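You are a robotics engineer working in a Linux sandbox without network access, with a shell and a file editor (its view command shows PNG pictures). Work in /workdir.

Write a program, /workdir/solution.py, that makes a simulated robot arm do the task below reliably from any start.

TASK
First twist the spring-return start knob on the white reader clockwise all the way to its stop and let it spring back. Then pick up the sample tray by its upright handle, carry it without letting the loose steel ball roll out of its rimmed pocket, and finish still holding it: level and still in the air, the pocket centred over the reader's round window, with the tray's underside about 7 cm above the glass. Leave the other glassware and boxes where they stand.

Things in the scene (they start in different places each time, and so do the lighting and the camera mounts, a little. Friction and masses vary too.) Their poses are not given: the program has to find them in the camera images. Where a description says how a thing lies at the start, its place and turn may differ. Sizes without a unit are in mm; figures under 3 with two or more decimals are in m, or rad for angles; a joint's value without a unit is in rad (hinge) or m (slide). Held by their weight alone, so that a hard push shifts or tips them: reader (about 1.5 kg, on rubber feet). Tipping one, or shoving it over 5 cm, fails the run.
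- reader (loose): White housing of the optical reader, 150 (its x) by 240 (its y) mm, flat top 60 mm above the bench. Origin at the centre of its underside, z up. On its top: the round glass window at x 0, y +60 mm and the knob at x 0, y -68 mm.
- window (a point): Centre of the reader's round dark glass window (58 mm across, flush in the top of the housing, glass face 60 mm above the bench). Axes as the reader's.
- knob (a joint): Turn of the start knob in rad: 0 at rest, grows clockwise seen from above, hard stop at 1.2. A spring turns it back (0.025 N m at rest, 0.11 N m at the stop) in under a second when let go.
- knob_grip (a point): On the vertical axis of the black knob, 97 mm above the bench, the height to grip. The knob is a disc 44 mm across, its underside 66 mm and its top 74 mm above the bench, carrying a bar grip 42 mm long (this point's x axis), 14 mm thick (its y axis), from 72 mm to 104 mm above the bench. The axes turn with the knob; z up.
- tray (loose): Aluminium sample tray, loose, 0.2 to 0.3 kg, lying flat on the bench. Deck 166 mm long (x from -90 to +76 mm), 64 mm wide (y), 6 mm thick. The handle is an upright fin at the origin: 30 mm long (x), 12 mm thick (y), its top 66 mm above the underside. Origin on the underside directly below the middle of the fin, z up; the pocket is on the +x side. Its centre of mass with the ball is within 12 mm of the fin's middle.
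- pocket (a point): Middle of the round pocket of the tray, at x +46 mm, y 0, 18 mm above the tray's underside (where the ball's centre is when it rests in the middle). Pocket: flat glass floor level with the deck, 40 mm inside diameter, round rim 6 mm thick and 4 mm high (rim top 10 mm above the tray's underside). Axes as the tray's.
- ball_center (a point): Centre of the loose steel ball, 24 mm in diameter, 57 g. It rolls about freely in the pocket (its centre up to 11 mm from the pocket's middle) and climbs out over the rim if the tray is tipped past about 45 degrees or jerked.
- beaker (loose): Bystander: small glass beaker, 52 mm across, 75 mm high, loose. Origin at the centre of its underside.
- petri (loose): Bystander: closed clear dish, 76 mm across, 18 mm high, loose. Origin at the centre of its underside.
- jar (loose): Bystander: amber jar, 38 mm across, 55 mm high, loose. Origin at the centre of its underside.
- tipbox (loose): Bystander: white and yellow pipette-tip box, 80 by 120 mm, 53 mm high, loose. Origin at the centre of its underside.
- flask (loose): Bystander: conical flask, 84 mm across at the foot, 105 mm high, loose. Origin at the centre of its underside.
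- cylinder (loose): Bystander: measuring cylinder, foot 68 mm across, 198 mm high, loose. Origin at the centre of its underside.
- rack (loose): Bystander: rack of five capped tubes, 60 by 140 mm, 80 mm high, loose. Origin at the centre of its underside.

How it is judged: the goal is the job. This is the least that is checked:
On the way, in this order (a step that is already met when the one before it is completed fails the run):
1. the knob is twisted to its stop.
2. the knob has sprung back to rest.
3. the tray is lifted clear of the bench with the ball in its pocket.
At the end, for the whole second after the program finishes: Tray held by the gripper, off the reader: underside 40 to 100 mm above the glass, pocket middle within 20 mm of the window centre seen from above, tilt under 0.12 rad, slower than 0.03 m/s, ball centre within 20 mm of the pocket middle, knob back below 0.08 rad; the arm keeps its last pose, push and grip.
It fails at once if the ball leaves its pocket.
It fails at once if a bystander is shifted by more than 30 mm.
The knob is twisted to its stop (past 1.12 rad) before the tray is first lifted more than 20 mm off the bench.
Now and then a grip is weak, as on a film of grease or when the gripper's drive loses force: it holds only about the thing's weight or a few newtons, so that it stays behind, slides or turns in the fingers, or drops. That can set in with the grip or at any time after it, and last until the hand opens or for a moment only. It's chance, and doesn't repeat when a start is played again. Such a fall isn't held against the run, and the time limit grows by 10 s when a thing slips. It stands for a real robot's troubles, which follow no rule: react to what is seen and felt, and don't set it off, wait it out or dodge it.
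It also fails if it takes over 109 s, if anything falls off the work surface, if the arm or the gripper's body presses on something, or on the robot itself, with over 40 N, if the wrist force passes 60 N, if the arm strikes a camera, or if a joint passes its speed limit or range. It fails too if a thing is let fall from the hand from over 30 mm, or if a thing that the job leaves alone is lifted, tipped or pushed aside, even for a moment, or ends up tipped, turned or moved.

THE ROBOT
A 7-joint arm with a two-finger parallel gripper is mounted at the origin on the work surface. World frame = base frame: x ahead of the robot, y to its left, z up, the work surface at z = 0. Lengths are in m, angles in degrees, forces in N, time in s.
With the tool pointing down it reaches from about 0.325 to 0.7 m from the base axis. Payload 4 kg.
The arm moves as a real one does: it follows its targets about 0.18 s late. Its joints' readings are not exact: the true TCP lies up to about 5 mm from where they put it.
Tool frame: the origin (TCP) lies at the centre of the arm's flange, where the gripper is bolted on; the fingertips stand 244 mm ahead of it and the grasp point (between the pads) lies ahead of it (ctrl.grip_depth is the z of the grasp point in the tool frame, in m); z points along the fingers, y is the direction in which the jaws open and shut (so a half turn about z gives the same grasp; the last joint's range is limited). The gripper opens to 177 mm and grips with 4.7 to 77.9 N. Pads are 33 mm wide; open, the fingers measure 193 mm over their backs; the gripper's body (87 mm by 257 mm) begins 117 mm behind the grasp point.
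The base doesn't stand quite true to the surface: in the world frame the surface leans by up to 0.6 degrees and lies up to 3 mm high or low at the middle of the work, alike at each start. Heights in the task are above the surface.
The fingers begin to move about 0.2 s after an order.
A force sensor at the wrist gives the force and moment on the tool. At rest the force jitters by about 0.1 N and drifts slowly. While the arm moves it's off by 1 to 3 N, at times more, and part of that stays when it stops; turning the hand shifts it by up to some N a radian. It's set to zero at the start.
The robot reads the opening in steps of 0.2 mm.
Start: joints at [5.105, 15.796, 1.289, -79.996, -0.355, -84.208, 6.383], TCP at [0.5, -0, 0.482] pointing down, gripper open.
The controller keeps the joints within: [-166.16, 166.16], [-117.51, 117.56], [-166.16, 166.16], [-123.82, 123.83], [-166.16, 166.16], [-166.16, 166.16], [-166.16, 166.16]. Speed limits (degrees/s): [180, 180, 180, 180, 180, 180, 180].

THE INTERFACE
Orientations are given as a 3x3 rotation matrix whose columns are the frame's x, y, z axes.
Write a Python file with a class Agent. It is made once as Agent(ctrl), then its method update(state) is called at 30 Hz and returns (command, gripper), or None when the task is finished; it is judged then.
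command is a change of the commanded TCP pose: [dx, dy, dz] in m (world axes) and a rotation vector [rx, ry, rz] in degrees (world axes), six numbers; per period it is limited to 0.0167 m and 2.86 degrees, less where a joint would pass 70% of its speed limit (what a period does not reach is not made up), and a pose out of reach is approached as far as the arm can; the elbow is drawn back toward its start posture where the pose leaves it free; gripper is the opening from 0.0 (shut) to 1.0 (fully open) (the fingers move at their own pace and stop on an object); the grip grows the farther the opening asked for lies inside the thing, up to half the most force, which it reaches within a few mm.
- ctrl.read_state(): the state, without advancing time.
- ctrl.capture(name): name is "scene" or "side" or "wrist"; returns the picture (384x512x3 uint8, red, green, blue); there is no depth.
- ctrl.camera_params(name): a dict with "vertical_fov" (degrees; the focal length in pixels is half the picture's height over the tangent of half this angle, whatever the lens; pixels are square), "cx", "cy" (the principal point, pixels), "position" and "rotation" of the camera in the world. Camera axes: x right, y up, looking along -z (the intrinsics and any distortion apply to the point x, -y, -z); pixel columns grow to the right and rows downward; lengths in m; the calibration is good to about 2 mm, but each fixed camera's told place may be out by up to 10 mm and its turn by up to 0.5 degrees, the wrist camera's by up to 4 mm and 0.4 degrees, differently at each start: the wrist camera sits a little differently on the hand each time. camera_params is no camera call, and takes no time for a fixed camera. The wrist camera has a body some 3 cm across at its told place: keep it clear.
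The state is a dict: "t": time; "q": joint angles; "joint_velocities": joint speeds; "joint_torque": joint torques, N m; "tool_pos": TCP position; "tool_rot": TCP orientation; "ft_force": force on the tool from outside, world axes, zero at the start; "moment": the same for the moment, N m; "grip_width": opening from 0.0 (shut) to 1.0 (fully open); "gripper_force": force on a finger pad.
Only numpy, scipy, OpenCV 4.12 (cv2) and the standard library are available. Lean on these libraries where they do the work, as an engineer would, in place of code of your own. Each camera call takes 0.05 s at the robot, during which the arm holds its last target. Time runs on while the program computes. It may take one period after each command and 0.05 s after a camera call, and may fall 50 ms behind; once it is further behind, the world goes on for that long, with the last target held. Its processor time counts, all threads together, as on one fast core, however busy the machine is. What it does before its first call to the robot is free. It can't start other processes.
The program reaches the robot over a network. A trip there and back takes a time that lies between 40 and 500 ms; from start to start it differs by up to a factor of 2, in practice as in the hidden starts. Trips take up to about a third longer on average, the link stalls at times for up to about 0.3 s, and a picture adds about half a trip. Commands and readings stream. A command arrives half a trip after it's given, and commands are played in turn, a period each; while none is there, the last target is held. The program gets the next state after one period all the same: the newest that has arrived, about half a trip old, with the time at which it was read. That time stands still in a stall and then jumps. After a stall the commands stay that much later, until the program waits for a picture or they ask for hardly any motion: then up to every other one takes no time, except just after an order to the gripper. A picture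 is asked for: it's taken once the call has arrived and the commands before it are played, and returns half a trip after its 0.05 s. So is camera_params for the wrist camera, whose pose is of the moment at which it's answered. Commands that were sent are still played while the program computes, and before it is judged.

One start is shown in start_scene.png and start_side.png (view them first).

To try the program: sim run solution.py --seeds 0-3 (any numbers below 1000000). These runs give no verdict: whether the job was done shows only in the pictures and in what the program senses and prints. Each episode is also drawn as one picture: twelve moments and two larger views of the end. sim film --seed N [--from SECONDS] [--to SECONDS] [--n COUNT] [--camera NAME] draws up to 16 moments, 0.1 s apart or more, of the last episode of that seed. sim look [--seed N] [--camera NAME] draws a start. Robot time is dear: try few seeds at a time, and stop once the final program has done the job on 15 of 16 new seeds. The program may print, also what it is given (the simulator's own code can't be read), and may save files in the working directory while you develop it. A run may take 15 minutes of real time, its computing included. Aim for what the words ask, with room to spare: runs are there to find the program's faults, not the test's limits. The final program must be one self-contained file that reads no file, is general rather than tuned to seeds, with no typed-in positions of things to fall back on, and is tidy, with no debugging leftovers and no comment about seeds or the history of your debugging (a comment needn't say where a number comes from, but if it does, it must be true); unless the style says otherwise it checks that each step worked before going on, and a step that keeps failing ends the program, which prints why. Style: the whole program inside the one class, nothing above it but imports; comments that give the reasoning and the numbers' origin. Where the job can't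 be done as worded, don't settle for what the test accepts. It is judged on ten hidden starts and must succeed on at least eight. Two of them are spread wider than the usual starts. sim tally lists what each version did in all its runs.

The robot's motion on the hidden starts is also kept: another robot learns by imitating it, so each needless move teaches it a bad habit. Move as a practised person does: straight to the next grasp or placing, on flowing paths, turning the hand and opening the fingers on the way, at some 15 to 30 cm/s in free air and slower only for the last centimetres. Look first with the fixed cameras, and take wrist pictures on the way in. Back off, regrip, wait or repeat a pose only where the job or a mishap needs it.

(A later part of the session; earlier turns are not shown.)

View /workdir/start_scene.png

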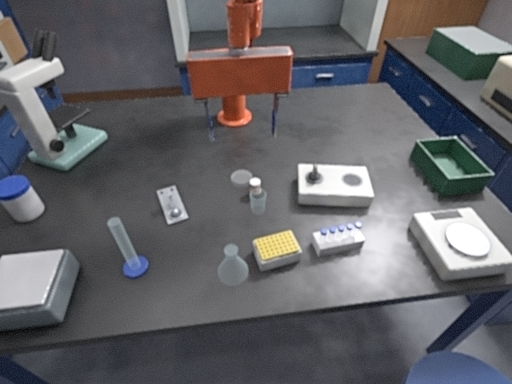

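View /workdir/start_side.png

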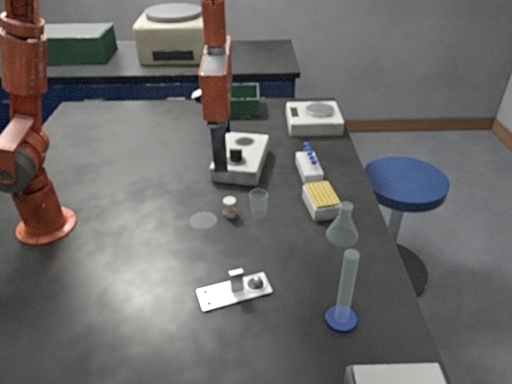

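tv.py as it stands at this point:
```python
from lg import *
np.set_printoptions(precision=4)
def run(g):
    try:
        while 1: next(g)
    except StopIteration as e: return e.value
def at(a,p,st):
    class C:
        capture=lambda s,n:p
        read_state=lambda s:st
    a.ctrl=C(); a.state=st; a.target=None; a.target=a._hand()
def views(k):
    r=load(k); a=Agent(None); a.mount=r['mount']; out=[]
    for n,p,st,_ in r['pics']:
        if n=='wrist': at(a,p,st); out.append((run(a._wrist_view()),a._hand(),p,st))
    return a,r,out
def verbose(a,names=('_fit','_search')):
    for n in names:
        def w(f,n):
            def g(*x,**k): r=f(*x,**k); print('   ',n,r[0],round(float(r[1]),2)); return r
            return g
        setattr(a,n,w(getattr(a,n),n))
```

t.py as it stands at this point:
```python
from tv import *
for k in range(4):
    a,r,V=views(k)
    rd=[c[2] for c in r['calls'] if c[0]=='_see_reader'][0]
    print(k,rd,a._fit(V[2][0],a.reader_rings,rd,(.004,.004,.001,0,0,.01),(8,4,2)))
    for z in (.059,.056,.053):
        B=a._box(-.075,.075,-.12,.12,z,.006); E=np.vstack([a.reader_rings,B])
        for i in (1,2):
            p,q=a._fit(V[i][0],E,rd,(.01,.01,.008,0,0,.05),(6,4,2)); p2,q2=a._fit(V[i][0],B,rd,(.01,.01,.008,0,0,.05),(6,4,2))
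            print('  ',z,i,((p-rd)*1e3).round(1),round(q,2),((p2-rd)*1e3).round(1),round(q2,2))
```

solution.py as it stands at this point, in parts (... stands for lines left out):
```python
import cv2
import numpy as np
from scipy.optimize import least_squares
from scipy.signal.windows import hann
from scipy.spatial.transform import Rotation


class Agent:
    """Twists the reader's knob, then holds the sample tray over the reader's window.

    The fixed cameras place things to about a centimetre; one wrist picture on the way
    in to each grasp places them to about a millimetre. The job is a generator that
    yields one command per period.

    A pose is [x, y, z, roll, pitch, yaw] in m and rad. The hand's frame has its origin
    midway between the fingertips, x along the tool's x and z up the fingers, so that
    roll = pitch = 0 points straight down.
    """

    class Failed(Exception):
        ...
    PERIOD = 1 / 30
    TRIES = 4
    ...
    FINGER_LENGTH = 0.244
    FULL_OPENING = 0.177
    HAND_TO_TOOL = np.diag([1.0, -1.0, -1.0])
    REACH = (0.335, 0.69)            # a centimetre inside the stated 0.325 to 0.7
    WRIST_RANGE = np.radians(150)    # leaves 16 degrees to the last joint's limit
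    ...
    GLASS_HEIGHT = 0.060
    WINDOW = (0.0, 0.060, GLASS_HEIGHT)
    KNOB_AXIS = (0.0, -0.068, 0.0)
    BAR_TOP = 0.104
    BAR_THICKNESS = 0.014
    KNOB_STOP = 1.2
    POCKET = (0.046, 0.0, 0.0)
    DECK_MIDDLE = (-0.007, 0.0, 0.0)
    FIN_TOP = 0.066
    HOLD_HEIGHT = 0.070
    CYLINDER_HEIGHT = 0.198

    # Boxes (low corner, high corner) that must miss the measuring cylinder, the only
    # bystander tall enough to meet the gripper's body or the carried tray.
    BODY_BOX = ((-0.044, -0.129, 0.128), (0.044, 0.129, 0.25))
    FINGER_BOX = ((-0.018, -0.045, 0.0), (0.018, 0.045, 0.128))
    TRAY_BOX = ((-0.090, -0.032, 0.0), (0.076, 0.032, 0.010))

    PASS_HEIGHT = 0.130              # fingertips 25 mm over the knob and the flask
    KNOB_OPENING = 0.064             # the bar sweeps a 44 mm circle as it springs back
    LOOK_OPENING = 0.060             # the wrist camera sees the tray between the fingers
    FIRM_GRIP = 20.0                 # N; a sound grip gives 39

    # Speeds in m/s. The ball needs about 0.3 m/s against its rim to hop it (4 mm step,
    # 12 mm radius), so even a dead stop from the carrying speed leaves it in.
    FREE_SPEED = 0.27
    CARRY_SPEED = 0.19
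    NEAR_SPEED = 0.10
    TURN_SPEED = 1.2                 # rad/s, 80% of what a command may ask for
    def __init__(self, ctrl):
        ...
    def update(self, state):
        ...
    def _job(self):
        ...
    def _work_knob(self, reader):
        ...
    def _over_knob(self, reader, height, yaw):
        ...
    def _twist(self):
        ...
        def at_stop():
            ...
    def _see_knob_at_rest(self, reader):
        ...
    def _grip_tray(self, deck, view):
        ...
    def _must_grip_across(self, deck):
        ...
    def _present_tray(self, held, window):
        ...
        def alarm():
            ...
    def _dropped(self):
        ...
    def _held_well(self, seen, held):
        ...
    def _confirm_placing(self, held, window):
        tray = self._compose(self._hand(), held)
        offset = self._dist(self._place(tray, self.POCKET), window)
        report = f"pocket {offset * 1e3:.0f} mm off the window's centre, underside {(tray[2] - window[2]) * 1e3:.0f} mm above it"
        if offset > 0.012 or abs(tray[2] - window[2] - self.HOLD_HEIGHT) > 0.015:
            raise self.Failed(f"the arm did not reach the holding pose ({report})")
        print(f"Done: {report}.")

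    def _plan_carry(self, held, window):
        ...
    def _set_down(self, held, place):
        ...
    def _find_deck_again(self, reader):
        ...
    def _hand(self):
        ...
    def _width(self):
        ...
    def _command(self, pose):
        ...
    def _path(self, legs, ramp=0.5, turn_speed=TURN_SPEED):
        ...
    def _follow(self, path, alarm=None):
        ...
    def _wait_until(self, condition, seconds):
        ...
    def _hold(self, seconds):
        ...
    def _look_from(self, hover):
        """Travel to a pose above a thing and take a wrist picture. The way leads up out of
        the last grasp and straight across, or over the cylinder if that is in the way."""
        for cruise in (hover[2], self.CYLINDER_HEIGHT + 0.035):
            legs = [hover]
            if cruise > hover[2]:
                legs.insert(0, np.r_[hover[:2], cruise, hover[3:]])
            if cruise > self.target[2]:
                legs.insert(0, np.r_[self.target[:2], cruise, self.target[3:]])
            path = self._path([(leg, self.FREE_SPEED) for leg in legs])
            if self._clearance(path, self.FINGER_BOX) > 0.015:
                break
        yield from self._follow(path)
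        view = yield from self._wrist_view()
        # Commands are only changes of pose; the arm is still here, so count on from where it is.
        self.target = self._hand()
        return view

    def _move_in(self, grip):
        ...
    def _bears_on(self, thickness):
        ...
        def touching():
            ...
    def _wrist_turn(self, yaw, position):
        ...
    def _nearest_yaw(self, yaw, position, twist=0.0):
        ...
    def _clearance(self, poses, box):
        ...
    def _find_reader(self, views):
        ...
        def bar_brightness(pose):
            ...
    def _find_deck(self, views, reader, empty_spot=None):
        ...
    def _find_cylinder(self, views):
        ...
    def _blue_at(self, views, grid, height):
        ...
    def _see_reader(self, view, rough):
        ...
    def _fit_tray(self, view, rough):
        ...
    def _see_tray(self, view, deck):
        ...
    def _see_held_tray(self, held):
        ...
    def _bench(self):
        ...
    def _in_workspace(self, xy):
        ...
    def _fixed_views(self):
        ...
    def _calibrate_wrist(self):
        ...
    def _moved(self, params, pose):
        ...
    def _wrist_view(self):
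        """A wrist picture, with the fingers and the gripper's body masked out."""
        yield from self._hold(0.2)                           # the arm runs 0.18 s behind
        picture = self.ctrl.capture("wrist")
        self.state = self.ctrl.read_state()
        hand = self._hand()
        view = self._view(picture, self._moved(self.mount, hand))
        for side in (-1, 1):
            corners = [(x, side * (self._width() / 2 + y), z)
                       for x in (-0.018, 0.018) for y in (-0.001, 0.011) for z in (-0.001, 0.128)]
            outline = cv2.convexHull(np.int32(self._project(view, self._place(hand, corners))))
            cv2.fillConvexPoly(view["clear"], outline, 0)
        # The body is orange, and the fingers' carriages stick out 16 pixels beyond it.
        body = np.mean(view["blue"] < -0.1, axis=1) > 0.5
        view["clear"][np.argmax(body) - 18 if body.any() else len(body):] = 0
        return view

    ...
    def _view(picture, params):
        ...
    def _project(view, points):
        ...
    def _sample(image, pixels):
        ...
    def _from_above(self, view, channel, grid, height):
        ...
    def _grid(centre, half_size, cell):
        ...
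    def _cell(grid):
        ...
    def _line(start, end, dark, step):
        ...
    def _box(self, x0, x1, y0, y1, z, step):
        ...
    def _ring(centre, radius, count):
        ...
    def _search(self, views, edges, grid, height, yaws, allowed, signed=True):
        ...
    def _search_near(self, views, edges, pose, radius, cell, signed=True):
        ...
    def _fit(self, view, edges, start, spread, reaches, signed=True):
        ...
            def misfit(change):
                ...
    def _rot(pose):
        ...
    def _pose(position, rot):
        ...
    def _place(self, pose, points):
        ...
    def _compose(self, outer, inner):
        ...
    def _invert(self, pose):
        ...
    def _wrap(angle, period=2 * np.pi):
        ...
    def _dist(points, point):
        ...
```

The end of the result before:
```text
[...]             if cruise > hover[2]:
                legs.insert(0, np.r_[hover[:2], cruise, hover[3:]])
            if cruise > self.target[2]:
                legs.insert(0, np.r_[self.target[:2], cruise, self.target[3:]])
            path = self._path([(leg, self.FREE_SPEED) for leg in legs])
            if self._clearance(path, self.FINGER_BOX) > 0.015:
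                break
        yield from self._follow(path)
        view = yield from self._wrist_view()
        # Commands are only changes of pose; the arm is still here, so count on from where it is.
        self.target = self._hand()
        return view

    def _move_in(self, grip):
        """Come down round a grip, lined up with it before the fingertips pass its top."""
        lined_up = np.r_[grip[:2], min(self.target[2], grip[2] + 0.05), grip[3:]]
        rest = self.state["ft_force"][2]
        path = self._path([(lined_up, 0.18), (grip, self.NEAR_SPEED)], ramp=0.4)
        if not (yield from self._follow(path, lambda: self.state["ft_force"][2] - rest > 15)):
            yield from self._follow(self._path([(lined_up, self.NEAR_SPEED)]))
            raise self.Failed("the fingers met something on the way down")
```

```bash
cd /workdir; cat > t.py <<'E'
from tv import *
from scipy.optimize import least_squares
o=[]
for k in range(2,7):
    a,r,V=views(k)
    print(k,'max joint speed at pictures',[round(float(abs(v[3]['joint_velocities']).max()),1) for v in V])
    rd=[c[2] for c in r['calls'] if c[0]=='_see_reader'][0]; seen=[c[3][0] for c in r['calls'] if c[0]=='_held_well'][-1]
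    tr=a._compose(V[-1][1],seen); A=np.zeros((2,3,3)); b=np.zeros((2,3))
    for n,p,st,cp in r['pics'][-2:]:
        v=a._view(p,cp)
        for i,(E,pose,pt,sg) in enumerate(((a.reader_edges[-96:],rd,a.WINDOW,1),(a.tray_edges,tr,a.POCKET,0))):
            if i: pose=pose+sh
            q,s=a._fit(v,E,pose,(.01,.01,0,0,0,.02),(7,4,2) if i==0 else (3,2),sg); sh=q-pose if i==0 else sh
            P=a._place(q,pt)
            if i==0: W=P
            else: print('   ',n,'pocket-window',((P-W)*1e3).round(1),round(s,2))
            im=p if i==0 else im
        c=a._project(v,P).astype(int); x0,y0=c[0]-50,c[1]-35
        im=cv2.resize(p[y0:y0+90,x0:x0+100],None,fx=4,fy=4,interpolation=cv2.INTER_CUBIC)
        for u in a._project(v,np.array([P+(0,0,.006),W])): cv2.circle(im,tuple(np.int32((u-(x0,y0)+.5)*4).tolist()),3,(255,0,0),-1)
        o.append(im)
cv2.imwrite('pics/t.png',np.vstack([np.hstack(o[::2]),np.hstack(o[1::2])])[...,::-1])
E
python3 t.py
```

View /workdir/pics/t.png

```text
2 max joint speed at pictures [0.1, 0.4, 1.6, 1.3, 0.6, 0.8]
    scene pocket-window [-0.3  2.2 71.4] 0.73
    side pocket-window [ 2.5 -9.2 71.4] 0.81
3 max joint speed at pictures [0.1, 1.0, 0.9, 0.5, 0.1, 3.5]
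    scene pocket-window [ 0.5  2.4 69.3] 0.76
    side pocket-window [ 0.4  8.5 69.3] 0.63
4 max joint speed at pictures [0.0, 0.2, 0.3, 0.8, 2.3, 1.1, 0.3, 1.0, 0.4, 0.2, 0.2, 0.9]
    scene pocket-window [-1.9  0.8 68. ] 0.62
    side pocket-window [ 2.5 -6.2 68. ] 0.67
5 max joint speed at pictures [0.1, 1.2, 1.3, 0.7, 0.3, 0.7, 0.2, 0.1, 1.4]
    scene pocket-window [-1.9  3.4 71.7] 0.72
    side pocket-window [-7.3  4.1 71.7] 0.47
6 max joint speed at pictures [0.1, 0.2, 1.7, 2.4, 0.6, 0.5, 0.5, 0.4, 0.3, 0.4, 0.1, 1.0]
    scene pocket-window [ 0.9 -2.7 72.3] 0.77
    side pocket-window [-0.  -5.8 72.3] 0.59
```

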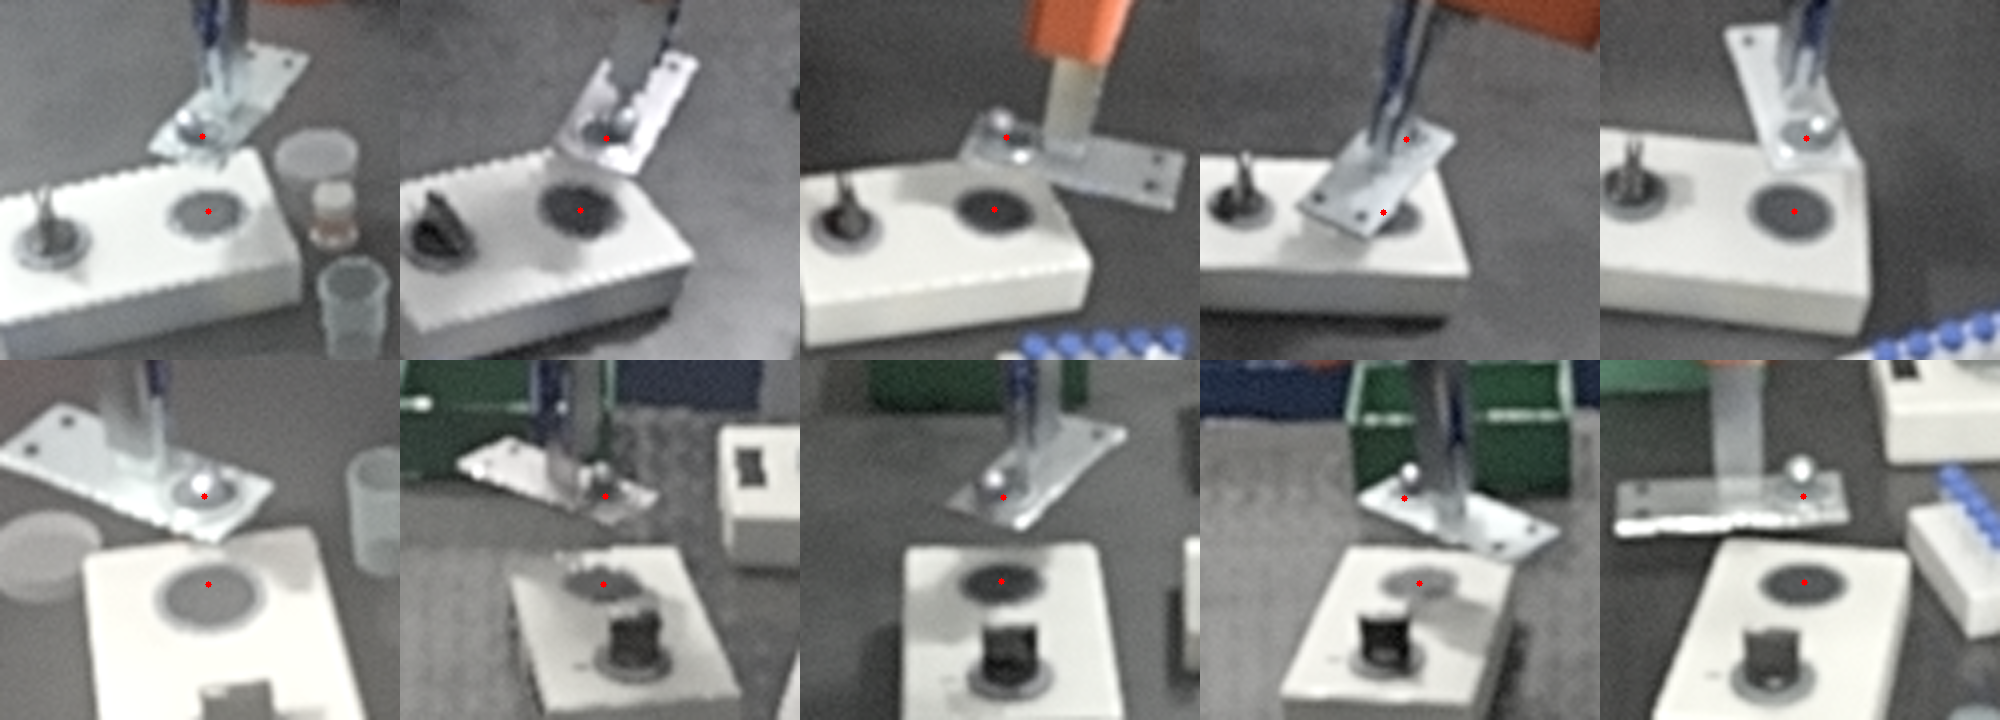

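```bash
cd /workdir; python3 - <<'E'
s=open('solution.py').read()
def rep(a,b):
    global s
    assert s.count(a)==1,(a,s.count(a)); s=s.replace(a,b)
rep('''        self.state = self.ctrl.read_state()
''','''        self.state = self.ctrl.read_state()
        # After a stall in the link the newest reading may date from before the arm stopped.
        yield from self._wait_until(lambda: np.abs(self.state["joint_velocities"]).max() < 5, 0.6)
''')
rep('''places them to about a millimetre. The job is a generator that
    yields one command per period.''','''places them to a millimetre or two. The job is a generator that
    yields one command per period.''')
rep('''        report = f"pocket {offset * 1e3:.0f} mm off the window's centre, underside {(tray[2] - window[2]) * 1e3:.0f} mm above it"
        if offset > 0.012 or abs(tray[2] - window[2] - self.HOLD_HEIGHT) > 0.015:''','''        height = tray[2] - window[2]
        report = f"pocket {offset * 1e3:.0f} mm off the window's centre, underside {height * 1e3:.0f} mm above it"
        if offset > 0.012 or abs(height - self.HOLD_HEIGHT) > 0.015:''')
rep("the arm is still here, so count on from where it is.","with the arm at rest, count on from where it really is.")
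rep("fingertips 25 mm over the knob and the flask","fingertips 25 mm over the flask and the knob")
rep("the fingers' carriages stick out 16 pixels beyond it.","the fingers' carriages stick out up to 18 pixels beyond it.")
open('solution.py','w').write(s)
E
awk 'length>120' solution.py; python3 -m pyflakes solution.py 2>/dev/null; sed -n '400,$p' solution.py; sim run solution.py --seeds 100-103
```

```text
            raise self.Failed("the fingers met something on the way down")

    def _bears_on(self, thickness):
        """True if the closing fingers come to bear firmly on something `thickness` thick."""
        def touching():
            return abs(self._width() - thickness) < 0.0025
        yield from self._wait_until(touching, 2.0)
        return (yield from self._wait_until(
            lambda: touching() and self.state["gripper_force"] > self.FIRM_GRIP, 0.4))

    def _wrist_turn(self, yaw, position):
        """About the last joint's angle for a hand yaw at a position, from its present angle."""
        hand = self._hand()
        swing = np.arctan2(position[1], position[0]) - np.arctan2(hand[1], hand[0])
        return np.radians(self.state["q"][6]) + swing - (yaw - hand[5])

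    def _nearest_yaw(self, yaw, position, twist=0.0):
        """Of the hand yaws a half turn apart, the nearest that leaves the wrist room to twist."""
        nearest = self.target[5] + self._wrap(yaw - self.target[5], np.pi)
        options = [y for y in nearest + np.pi * np.array([0, -1, 1])
                   if -self.WRIST_RANGE < self._wrist_turn(y, position) < self.WRIST_RANGE - twist]
        return min(options, key=lambda y: abs(y - self.target[5]))

    def _clearance(self, poses, box):
        """The least gap between the cylinder's tube and a box moved through level poses."""
        if self.cylinder is None:
            return np.inf
        poses = np.asarray(poses)
        low, high = np.array(box)
        local = Rotation.from_euler("z", -poses[:, 5:]).apply(np.r_[self.cylinder, 0] - poses[:, :3])
        beside = np.linalg.norm((local - np.clip(local, low, high))[:, :2], axis=1) - 0.016
        above = poses[:, 2] + low[2] - self.CYLINDER_HEIGHT
        return np.maximum(beside, above).min()

    # ------------------------------------------------------------------ finding things

    def _find_reader(self, views):
        bench = self._bench()
        reader, score = self._search(views, self.reader_edges, bench, 0.0,
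                                     np.radians(np.arange(-90, 90, 10)), self._in_workspace(bench))
        if score < 0.35:
            raise self.Failed("the reader was not found")

        # The outline is much the same both ways round, but only the knob has a black bar.
        def bar_brightness(pose):
            bar = self._place(pose, [self.KNOB_AXIS]) + (0, 0, 0.090)
            return sum(self._sample(cv2.erode(view["grey"], np.ones((5, 5))), self._project(view, bar)[None])[0, 0]
                       for view in views)
        reader = min(reader, reader + (0, 0, 0, 0, 0, np.pi), key=bar_brightness)
        return self._search_near(views, self.reader_edges, reader, 0.02, 0.003)[0]

    def _find_deck(self, views, reader, empty_spot=None):
        """The middle of the tray's deck on the bench, either way round."""
        bench = self._bench()
        # The rack has nearly the deck's outline, but its blue caps give it away.
        caps = self._blue_at(views, bench, 0.075) > 0.10
        off_rack = cv2.distanceTransform(np.uint8(~caps), cv2.DIST_L2, 3) * self._cell(bench) > 0.05
        off_reader = np.any(np.abs((bench - reader[:2]) @ self._rot(reader)[:2, :2]) > (0.090, 0.135), axis=2)
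        allowed = self._in_workspace(bench) & off_rack & off_reader
        if empty_spot is not None:
            allowed &= self._dist(bench, empty_spot) > 0.04
        deck, score = self._search(views, self.deck_outline, bench, 0.0, np.radians(np.arange(-90, 90, 10)), allowed)
        if score < 0.25:
            raise self.Failed("the tray was not found lying flat")
        return self._search_near(views, self.deck_outline, deck, 0.02, 0.003)[0]

    def _find_cylinder(self, views):
        """The centre of the cylinder's blue foot, where both cameras see a 68 mm disc."""
        bench = self._bench()
        blue = self._blue_at(views, bench, 0.005)
        size = round(0.068 / self._cell(bench)) | 1
        disc = np.float32(cv2.getStructuringElement(cv2.MORPH_ELLIPSE, (size, size)))
        filled = cv2.filter2D(blue, -1, disc / disc.sum())
        if filled.max() < 0.06:
            return None
        return bench[filled > 0.9 * filled.max()].mean(0)

    def _blue_at(self, views, grid, height):
        """Blueness that two cameras agree on at a height, even if glare pales it for one."""
        first, second = (np.maximum(self._from_above(view, "blue", grid, height), 0) for view in views)
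        return np.sqrt(first * second)

    def _see_reader(self, view, rough):
        start, _ = self._search_near([view], self.reader_edges, rough, 0.03, 0.002)
        reader, share = self._fit(view, self.reader_edges, start, (0.01, 0.01, 0.008, 0, 0, 0.05), (6, 4, 2))
        if share < 0.5:
            raise self.Failed("the wrist camera does not see the reader where it was found")
        return reader

    def _fit_tray(self, view, rough):
        # The tray is brighter than the bench, but may be darker than the reader.
        signed = rough[2] < self.GLASS_HEIGHT / 2
        start, _ = self._search_near([view], self.tray_edges, rough, 0.035, 0.002, signed)
        return self._fit(view, self.tray_edges, start, (0.01, 0.01, 0.008, 0, 0, 0.05), (6, 4, 2), signed)

    def _see_tray(self, view, deck):
        # The pocket and the holes tell which way round the deck lies.
        fits = [self._fit_tray(view, np.r_[self._place(way, np.negative(self.DECK_MIDDLE)), way[3:]])
                for way in (deck, deck + (0, 0, 0, 0, 0, np.pi))]
        tray, share = max(fits, key=lambda fit: fit[1])
        return tray if share > 0.55 else None

    def _see_held_tray(self, held):
        """The tray's pose in the hand now, or None if it is not recognised. Between flat pads
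        it can only have slid down or swung about the jaws' axis, at the middle of the contact."""
        view = {**(yield from self._wrist_view()), **self.mount}
        pivot = np.array([0, 0, (held[2] + self.FIN_TOP) / 2, 0, 0, 0])
        hung = held - pivot
        rot = self._rot(hung)
        edges = np.hstack([self._place(hung, self.tray_edges[:, :3]),
                           self.tray_edges[:, 3:6] @ rot.T, self.tray_edges[:, 6:] @ rot.T])
        fits = []
        # A centre of mass 12 mm off the fin's middle can swing it by about 0.4 rad.
        for slide in (0.0, 0.02):
            for swing in (0.0, -0.12, 0.12, -0.24, 0.24, -0.36, 0.36):
                if not fits or fits[-1][1] < 0.68:
                    fits.append(self._fit(view, edges, pivot + (0, 0, -slide, 0, swing, 0),
                                          (0, 0.001, 0.01, 0, 0.1, 0.01), (6, 4, 2), signed=False))
        pose, share = max(fits, key=lambda fit: fit[1])
        return self._compose(pose, hung) if share > 0.5 else None

    def _bench(self):
        """The part of the bench that is searched: the arm's reach and a reader's length round it."""
        return self._grid((0.53, 0.0), (0.37, 0.56), 0.005)

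    def _in_workspace(self, xy):
        return np.abs(np.linalg.norm(xy, axis=-1) - np.mean(self.REACH)) < 0.25

    # ------------------------------------------------------------------ cameras

    def _fixed_views(self):
        return [self._view(self.ctrl.capture(name), self.ctrl.camera_params(name)) for name in ("scene", "side")]

    def _calibrate_wrist(self):
        """Find how the wrist camera sits on the hand. Its told place is up to 4 mm out, but
        the blue pads of the open fingers show it where the hand really is."""
        params = self.ctrl.camera_params("wrist")
        view = self._view(self.ctrl.capture("wrist"), self._moved(params, self._invert(self._hand())))
        view["grey"] = cv2.GaussianBlur(np.clip(view["blue"], 0, 0.2) * 500, (0, 0), 0.7)
        # The pads' blue outline, as measured in wrist pictures averaged over many mounts.
        pads = np.vstack([edge for y in (-0.090, 0.090) for edge in (
            self._line((-0.012, y, 0.001), (0.012, y, 0.001), (0, 0, -1), 0.001),
            self._line((-0.0158, y, 0.004), (-0.0158, y, 0.041), (-1, 0, 0), 0.002),
            self._line((0.0158, y * 1.011, 0.004), (0.0158, y * 1.011, 0.041), (1, 0, 0), 0.002))])
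        error, share = self._fit(view, pads, np.zeros(6), (0.004, 0.004, 0.004, 0, 0, 0.005), (12, 6, 3))
        self.mount = self._moved(params, self._invert(self._hand()))
        if share > 0.4:
            self.mount = self._moved(self.mount, self._invert(error))

    def _moved(self, params, pose):
        """Camera parameters carried along by a pose."""
        return {**params, "position": self._place(pose, params["position"]),
                "rotation": self._rot(pose) @ params["rotation"]}

    def _wrist_view(self):
        """A wrist picture, with the fingers and the gripper's body masked out."""
        yield from self._hold(0.2)                           # the arm runs 0.18 s behind
        picture = self.ctrl.capture("wrist")
        self.state = self.ctrl.read_state()
        # After a stall in the link the newest reading may date from before the arm stopped.
        yield from self._wait_until(lambda: np.abs(self.state["joint_velocities"]).max() < 5, 0.6)
        hand = self._hand()
        view = self._view(picture, self._moved(self.mount, hand))
        for side in (-1, 1):
            corners = [(x, side * (self._width() / 2 + y), z)
                       for x in (-0.018, 0.018) for y in (-0.001, 0.011) for z in (-0.001, 0.128)]
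            outline = cv2.convexHull(np.int32(self._project(view, self._place(hand, corners))))
            cv2.fillConvexPoly(view["clear"], outline, 0)
        # The body is orange, and the fingers' carriages stick out up to 18 pixels beyond it.
        body = np.mean(view["blue"] < -0.1, axis=1) > 0.5
        view["clear"][np.argmax(body) - 18 if body.any() else len(body):] = 0
        return view

    @staticmethod
    def _view(picture, params):
        rgb = np.float32(picture)
        return {"grey": cv2.GaussianBlur(rgb.mean(2), (0, 0), 0.7),
                "blue": (rgb[..., 2] - rgb[..., 0]) / (rgb[..., 2] + rgb[..., 0] + 20),
                "clear": np.ones(picture.shape[:2], np.float32),
                "position": np.asarray(params["position"]), "rotation": np.asarray(params["rotation"]),
                "focal": picture.shape[0] / 2 / np.tan(np.radians(params["vertical_fov"]) / 2),
                "centre": np.array([params["cx"], params["cy"]])}

    @staticmethod
    def _project(view, points):
        local = (points - view["position"]) @ view["rotation"]
        return view["centre"] + view["focal"] * local[..., :2] * (-1, 1) / local[..., 2:]

    @staticmethod
    def _sample(image, pixels):
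        return cv2.remap(image, np.float32(pixels), None, cv2.INTER_LINEAR)

    def _from_above(self, view, channel, grid, height):
        """A picture redrawn on a grid in the level plane at `height`."""
        points = np.dstack([grid, np.full(grid.shape[:2], height)])
        return self._sample(view[channel], self._project(view, points))

    @staticmethod
    def _grid(centre, half_size, cell):
        axes = [c + np.arange(-h, h + cell / 2, cell) for c, h in zip(centre, np.broadcast_to(half_size, 2))]
        return np.stack(np.meshgrid(*axes, indexing="ij"), -1)

    @staticmethod
    def _cell(grid):
        return grid[1, 0, 0] - grid[0, 0, 0]

    # ------------------------------------------------------------------ edge models
    # A model has one row per edge point: position, direction along the edge, direction
    # to its darker side.

    @staticmethod
    def _line(start, end, dark, step):
        along = np.subtract(end, start)
        length = np.linalg.norm(along)
        points = np.linspace(start, end, int(length / step) + 2)[1:-1]
        return np.hstack([points, np.tile(np.r_[along / length, dark], (len(points), 1))])

    def _box(self, x0, x1, y0, y1, z, step):
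        """A bright level rectangle."""
        return np.vstack([self._line((x0, y0, z), (x1, y0, z), (0, -1, 0), step),
                          self._line((x0, y1, z), (x1, y1, z), (0, 1, 0), step),
                          self._line((x0, y0, z), (x0, y1, z), (-1, 0, 0), step),
                          self._line((x1, y0, z), (x1, y1, z), (1, 0, 0), step)])

    @staticmethod
    def _ring(centre, radius, count):
        """A dark level disc."""
        angles = np.arange(count) * 2 * np.pi / count
        outward = np.stack([np.cos(angles), np.sin(angles), np.zeros(count)], 1)
        return np.hstack([centre + radius * outward, np.cross((0, 0, 1), outward), -outward])

    def _search(self, views, edges, grid, height, yaws, allowed, signed=True):
        """Slide and turn a flat model over the views from above. Returns the best pose and
        its score: near 1 if every view has an edge at every model point (if `signed`, with
        the dark side right). Directions are complex numbers; squaring one drops its sign."""
        power = 1 if signed else 2
        cell = self._cell(grid)
        plane = height + np.median(edges[:, 2])
        fields = []
        for view in views:
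            # Gradients of the logarithm, saturated, count alike in glare and in shade.
            top = cv2.GaussianBlur(np.log(self._from_above(view, "grey", grid, plane) + 20), (0, 0), 0.8)
            along_x, along_y = np.gradient(top)
            darker = -(along_x + 1j * along_y)
            clear = cv2.erode(self._from_above(view, "clear", grid, plane), np.ones((5, 5)))
            fields.append(clear * (darker / (np.abs(darker) + 0.04)) ** power)
        # Cameras that disagree by a cell or two still add up once their scores are widened.
        slack = np.ones((3, 3) if len(views) > 1 else (1, 1))
        half = int(np.hypot(*edges[:, :2].T).max() / cell) + 1
        scores = []
        for yaw in yaws:
            points, darker = (edges[:, i:i + 2] @ (1, 1j) * np.exp(1j * yaw) for i in (0, 6))
            cells = np.rint(np.stack([points.real, points.imag]) / cell).astype(int) + half
            kernel = np.zeros((2 * half + 1, 2 * half + 1), np.complex64)
            np.add.at(kernel, tuple(cells), darker ** power / len(edges))
            matches = [sum(cv2.filter2D(part(field), -1, part(kernel), borderType=cv2.BORDER_CONSTANT)
                           for part in (np.real, np.imag)) for field in fields]
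            scores.append(np.mean([cv2.dilate(match, slack) for match in matches], 0))
        scores = np.array(scores) * allowed
        best, row, column = np.unravel_index(scores.argmax(), scores.shape)
        return np.r_[grid[row, column], height, 0, 0, yaws[best]], scores.max()

    def _search_near(self, views, edges, pose, radius, cell, signed=True):
        grid = self._grid(pose, np.hypot(*edges[:, :2].T).max() + radius, cell)
        return self._search(views, edges, grid, pose[2], pose[5] + np.radians(np.arange(-9, 10, 3)),
                            self._dist(grid, pose) < radius, signed)

    def _fit(self, view, edges, start, spread, reaches, signed=True):
        """Pull a model onto the picture's edges, looking `reaches` pixels to either side in
        turn. `spread` is how far each pose value may be expected to differ from `start`.
        Returns the pose and the share of the visible model points that lie on an edge."""
        change = np.zeros(6)
        for reach in reaches:
            pixels, ahead, dark = (self._project(view, self._place(start + change * spread, edges[:, :3] + step))
                                   for step in (0, 1e-3 * edges[:, 3:6], 1e-3 * edges[:, 6:]))
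            normals = (ahead - pixels)[:, ::-1] * (1, -1)
            normals *= (np.sign(np.sum(normals * (dark - pixels), 1)) / np.linalg.norm(normals, axis=1))[:, None]
            offsets = np.arange(-reach - 1, reach + 1.1, 0.25)
            probes = pixels[:, None] + offsets[:, None] * normals[:, None]
            profiles = self._sample(view["grey"], probes)
            fall = (profiles[:, :-8] - profiles[:, 8:]) / 2          # grey levels per pixel
            fall = fall if signed else np.abs(fall)
            offsets = offsets[4:-4]
            best = np.argmax(fall * np.exp(-0.5 * (offsets / reach) ** 2), 1)
            visible = self._sample(view["clear"], probes).min(1) > 0.99
            found = visible & (fall[np.arange(len(best)), best] > 3)
            if found.sum() < 12:
                return start, 0.0
            targets = (pixels + offsets[best, None] * normals)[found]

            def misfit(change):
                moved = self._project(view, self._place(start + change * spread, edges[found, :3]))
                return np.sum((moved - targets) * normals[found], 1)
            change = least_squares(lambda c: np.r_[misfit(c), c], change, loss="soft_l1",
                                   f_scale=reach / 5, max_nfev=8).x
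        return start + change * spread, np.sum(np.abs(misfit(change)) < 0.8) / visible.sum()

    # ------------------------------------------------------------------ poses

    @staticmethod
    def _rot(pose):
        return Rotation.from_euler("xyz", pose[3:]).as_matrix()

    @staticmethod
    def _pose(position, rot):
        return np.r_[position, Rotation.from_matrix(rot).as_euler("xyz")]

    def _place(self, pose, points):
        return pose[:3] + np.asarray(points) @ self._rot(pose).T

    def _compose(self, outer, inner):
        """`inner`, given in the frame `outer`. Yaws add up without wrapping, as the wrist's do."""
        pose = self._pose(self._place(outer, inner[:3]), self._rot(outer) @ self._rot(inner))
        pose[5] = outer[5] + inner[5] + self._wrap(pose[5] - outer[5] - inner[5])
        return pose

    def _invert(self, pose):
        inverse = self._pose(-pose[:3] @ self._rot(pose), self._rot(pose).T)
        inverse[5] = self._wrap(inverse[5] + pose[5]) - pose[5]
        return inverse

    @staticmethod
    def _wrap(angle, period=2 * np.pi):
        return (angle + period / 2) % period - period / 2

    @staticmethod
    def _dist(points, point):
        """Distance seen from above."""
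        return np.linalg.norm(points[..., :2] - point[:2], axis=-1)
seed 100: ran (19.82 s, 0.69 s of it while the program computed)
  peaks (forces smoothed over 0.04 s; joint_speed as a share of its limit): {'wrist_N': 6.98, 'joint_speed': 0.3}
  printed:
    Done: pocket 2 mm off the window's centre, underside 68 mm above it.
seed 101: ran (21.75 s, 0.59 s of it while the program computed)
  peaks (forces smoothed over 0.04 s; joint_speed as a share of its limit): {'wrist_N': 12.47, 'joint_speed': 0.35}
  printed:
    Done: pocket 1 mm off the window's centre, underside 63 mm above it.
seed 102: ran (19.89 s, 0.46 s of it while the program computed)
  peaks (forces smoothed over 0.04 s; joint_speed as a share of its limit): {'wrist_N': 9.52, 'joint_speed': 0.29}
  printed:
    Done: pocket 2 mm off the window's centre, underside 67 mm above it.
seed 103: ran (22.25 s, 0.7 s of it while the program computed)
  peaks (forces smoothed over 0.04 s; joint_speed as a share of its limit): {'wrist_N': 12.54, 'joint_speed': 0.29}
  printed:
    Done: pocket 1 mm off the window's centre, underside 68 mm above it.
seed 100 drawn, picture: /workdir/pics/film_28_100.png
seed 101 drawn, picture: /workdir/pics/film_28_101.png
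seed 102 drawn, picture: /workdir/pics/film_28_102.png
seed 103 drawn, picture: /workdir/pics/film_28_103.png
4 run
```

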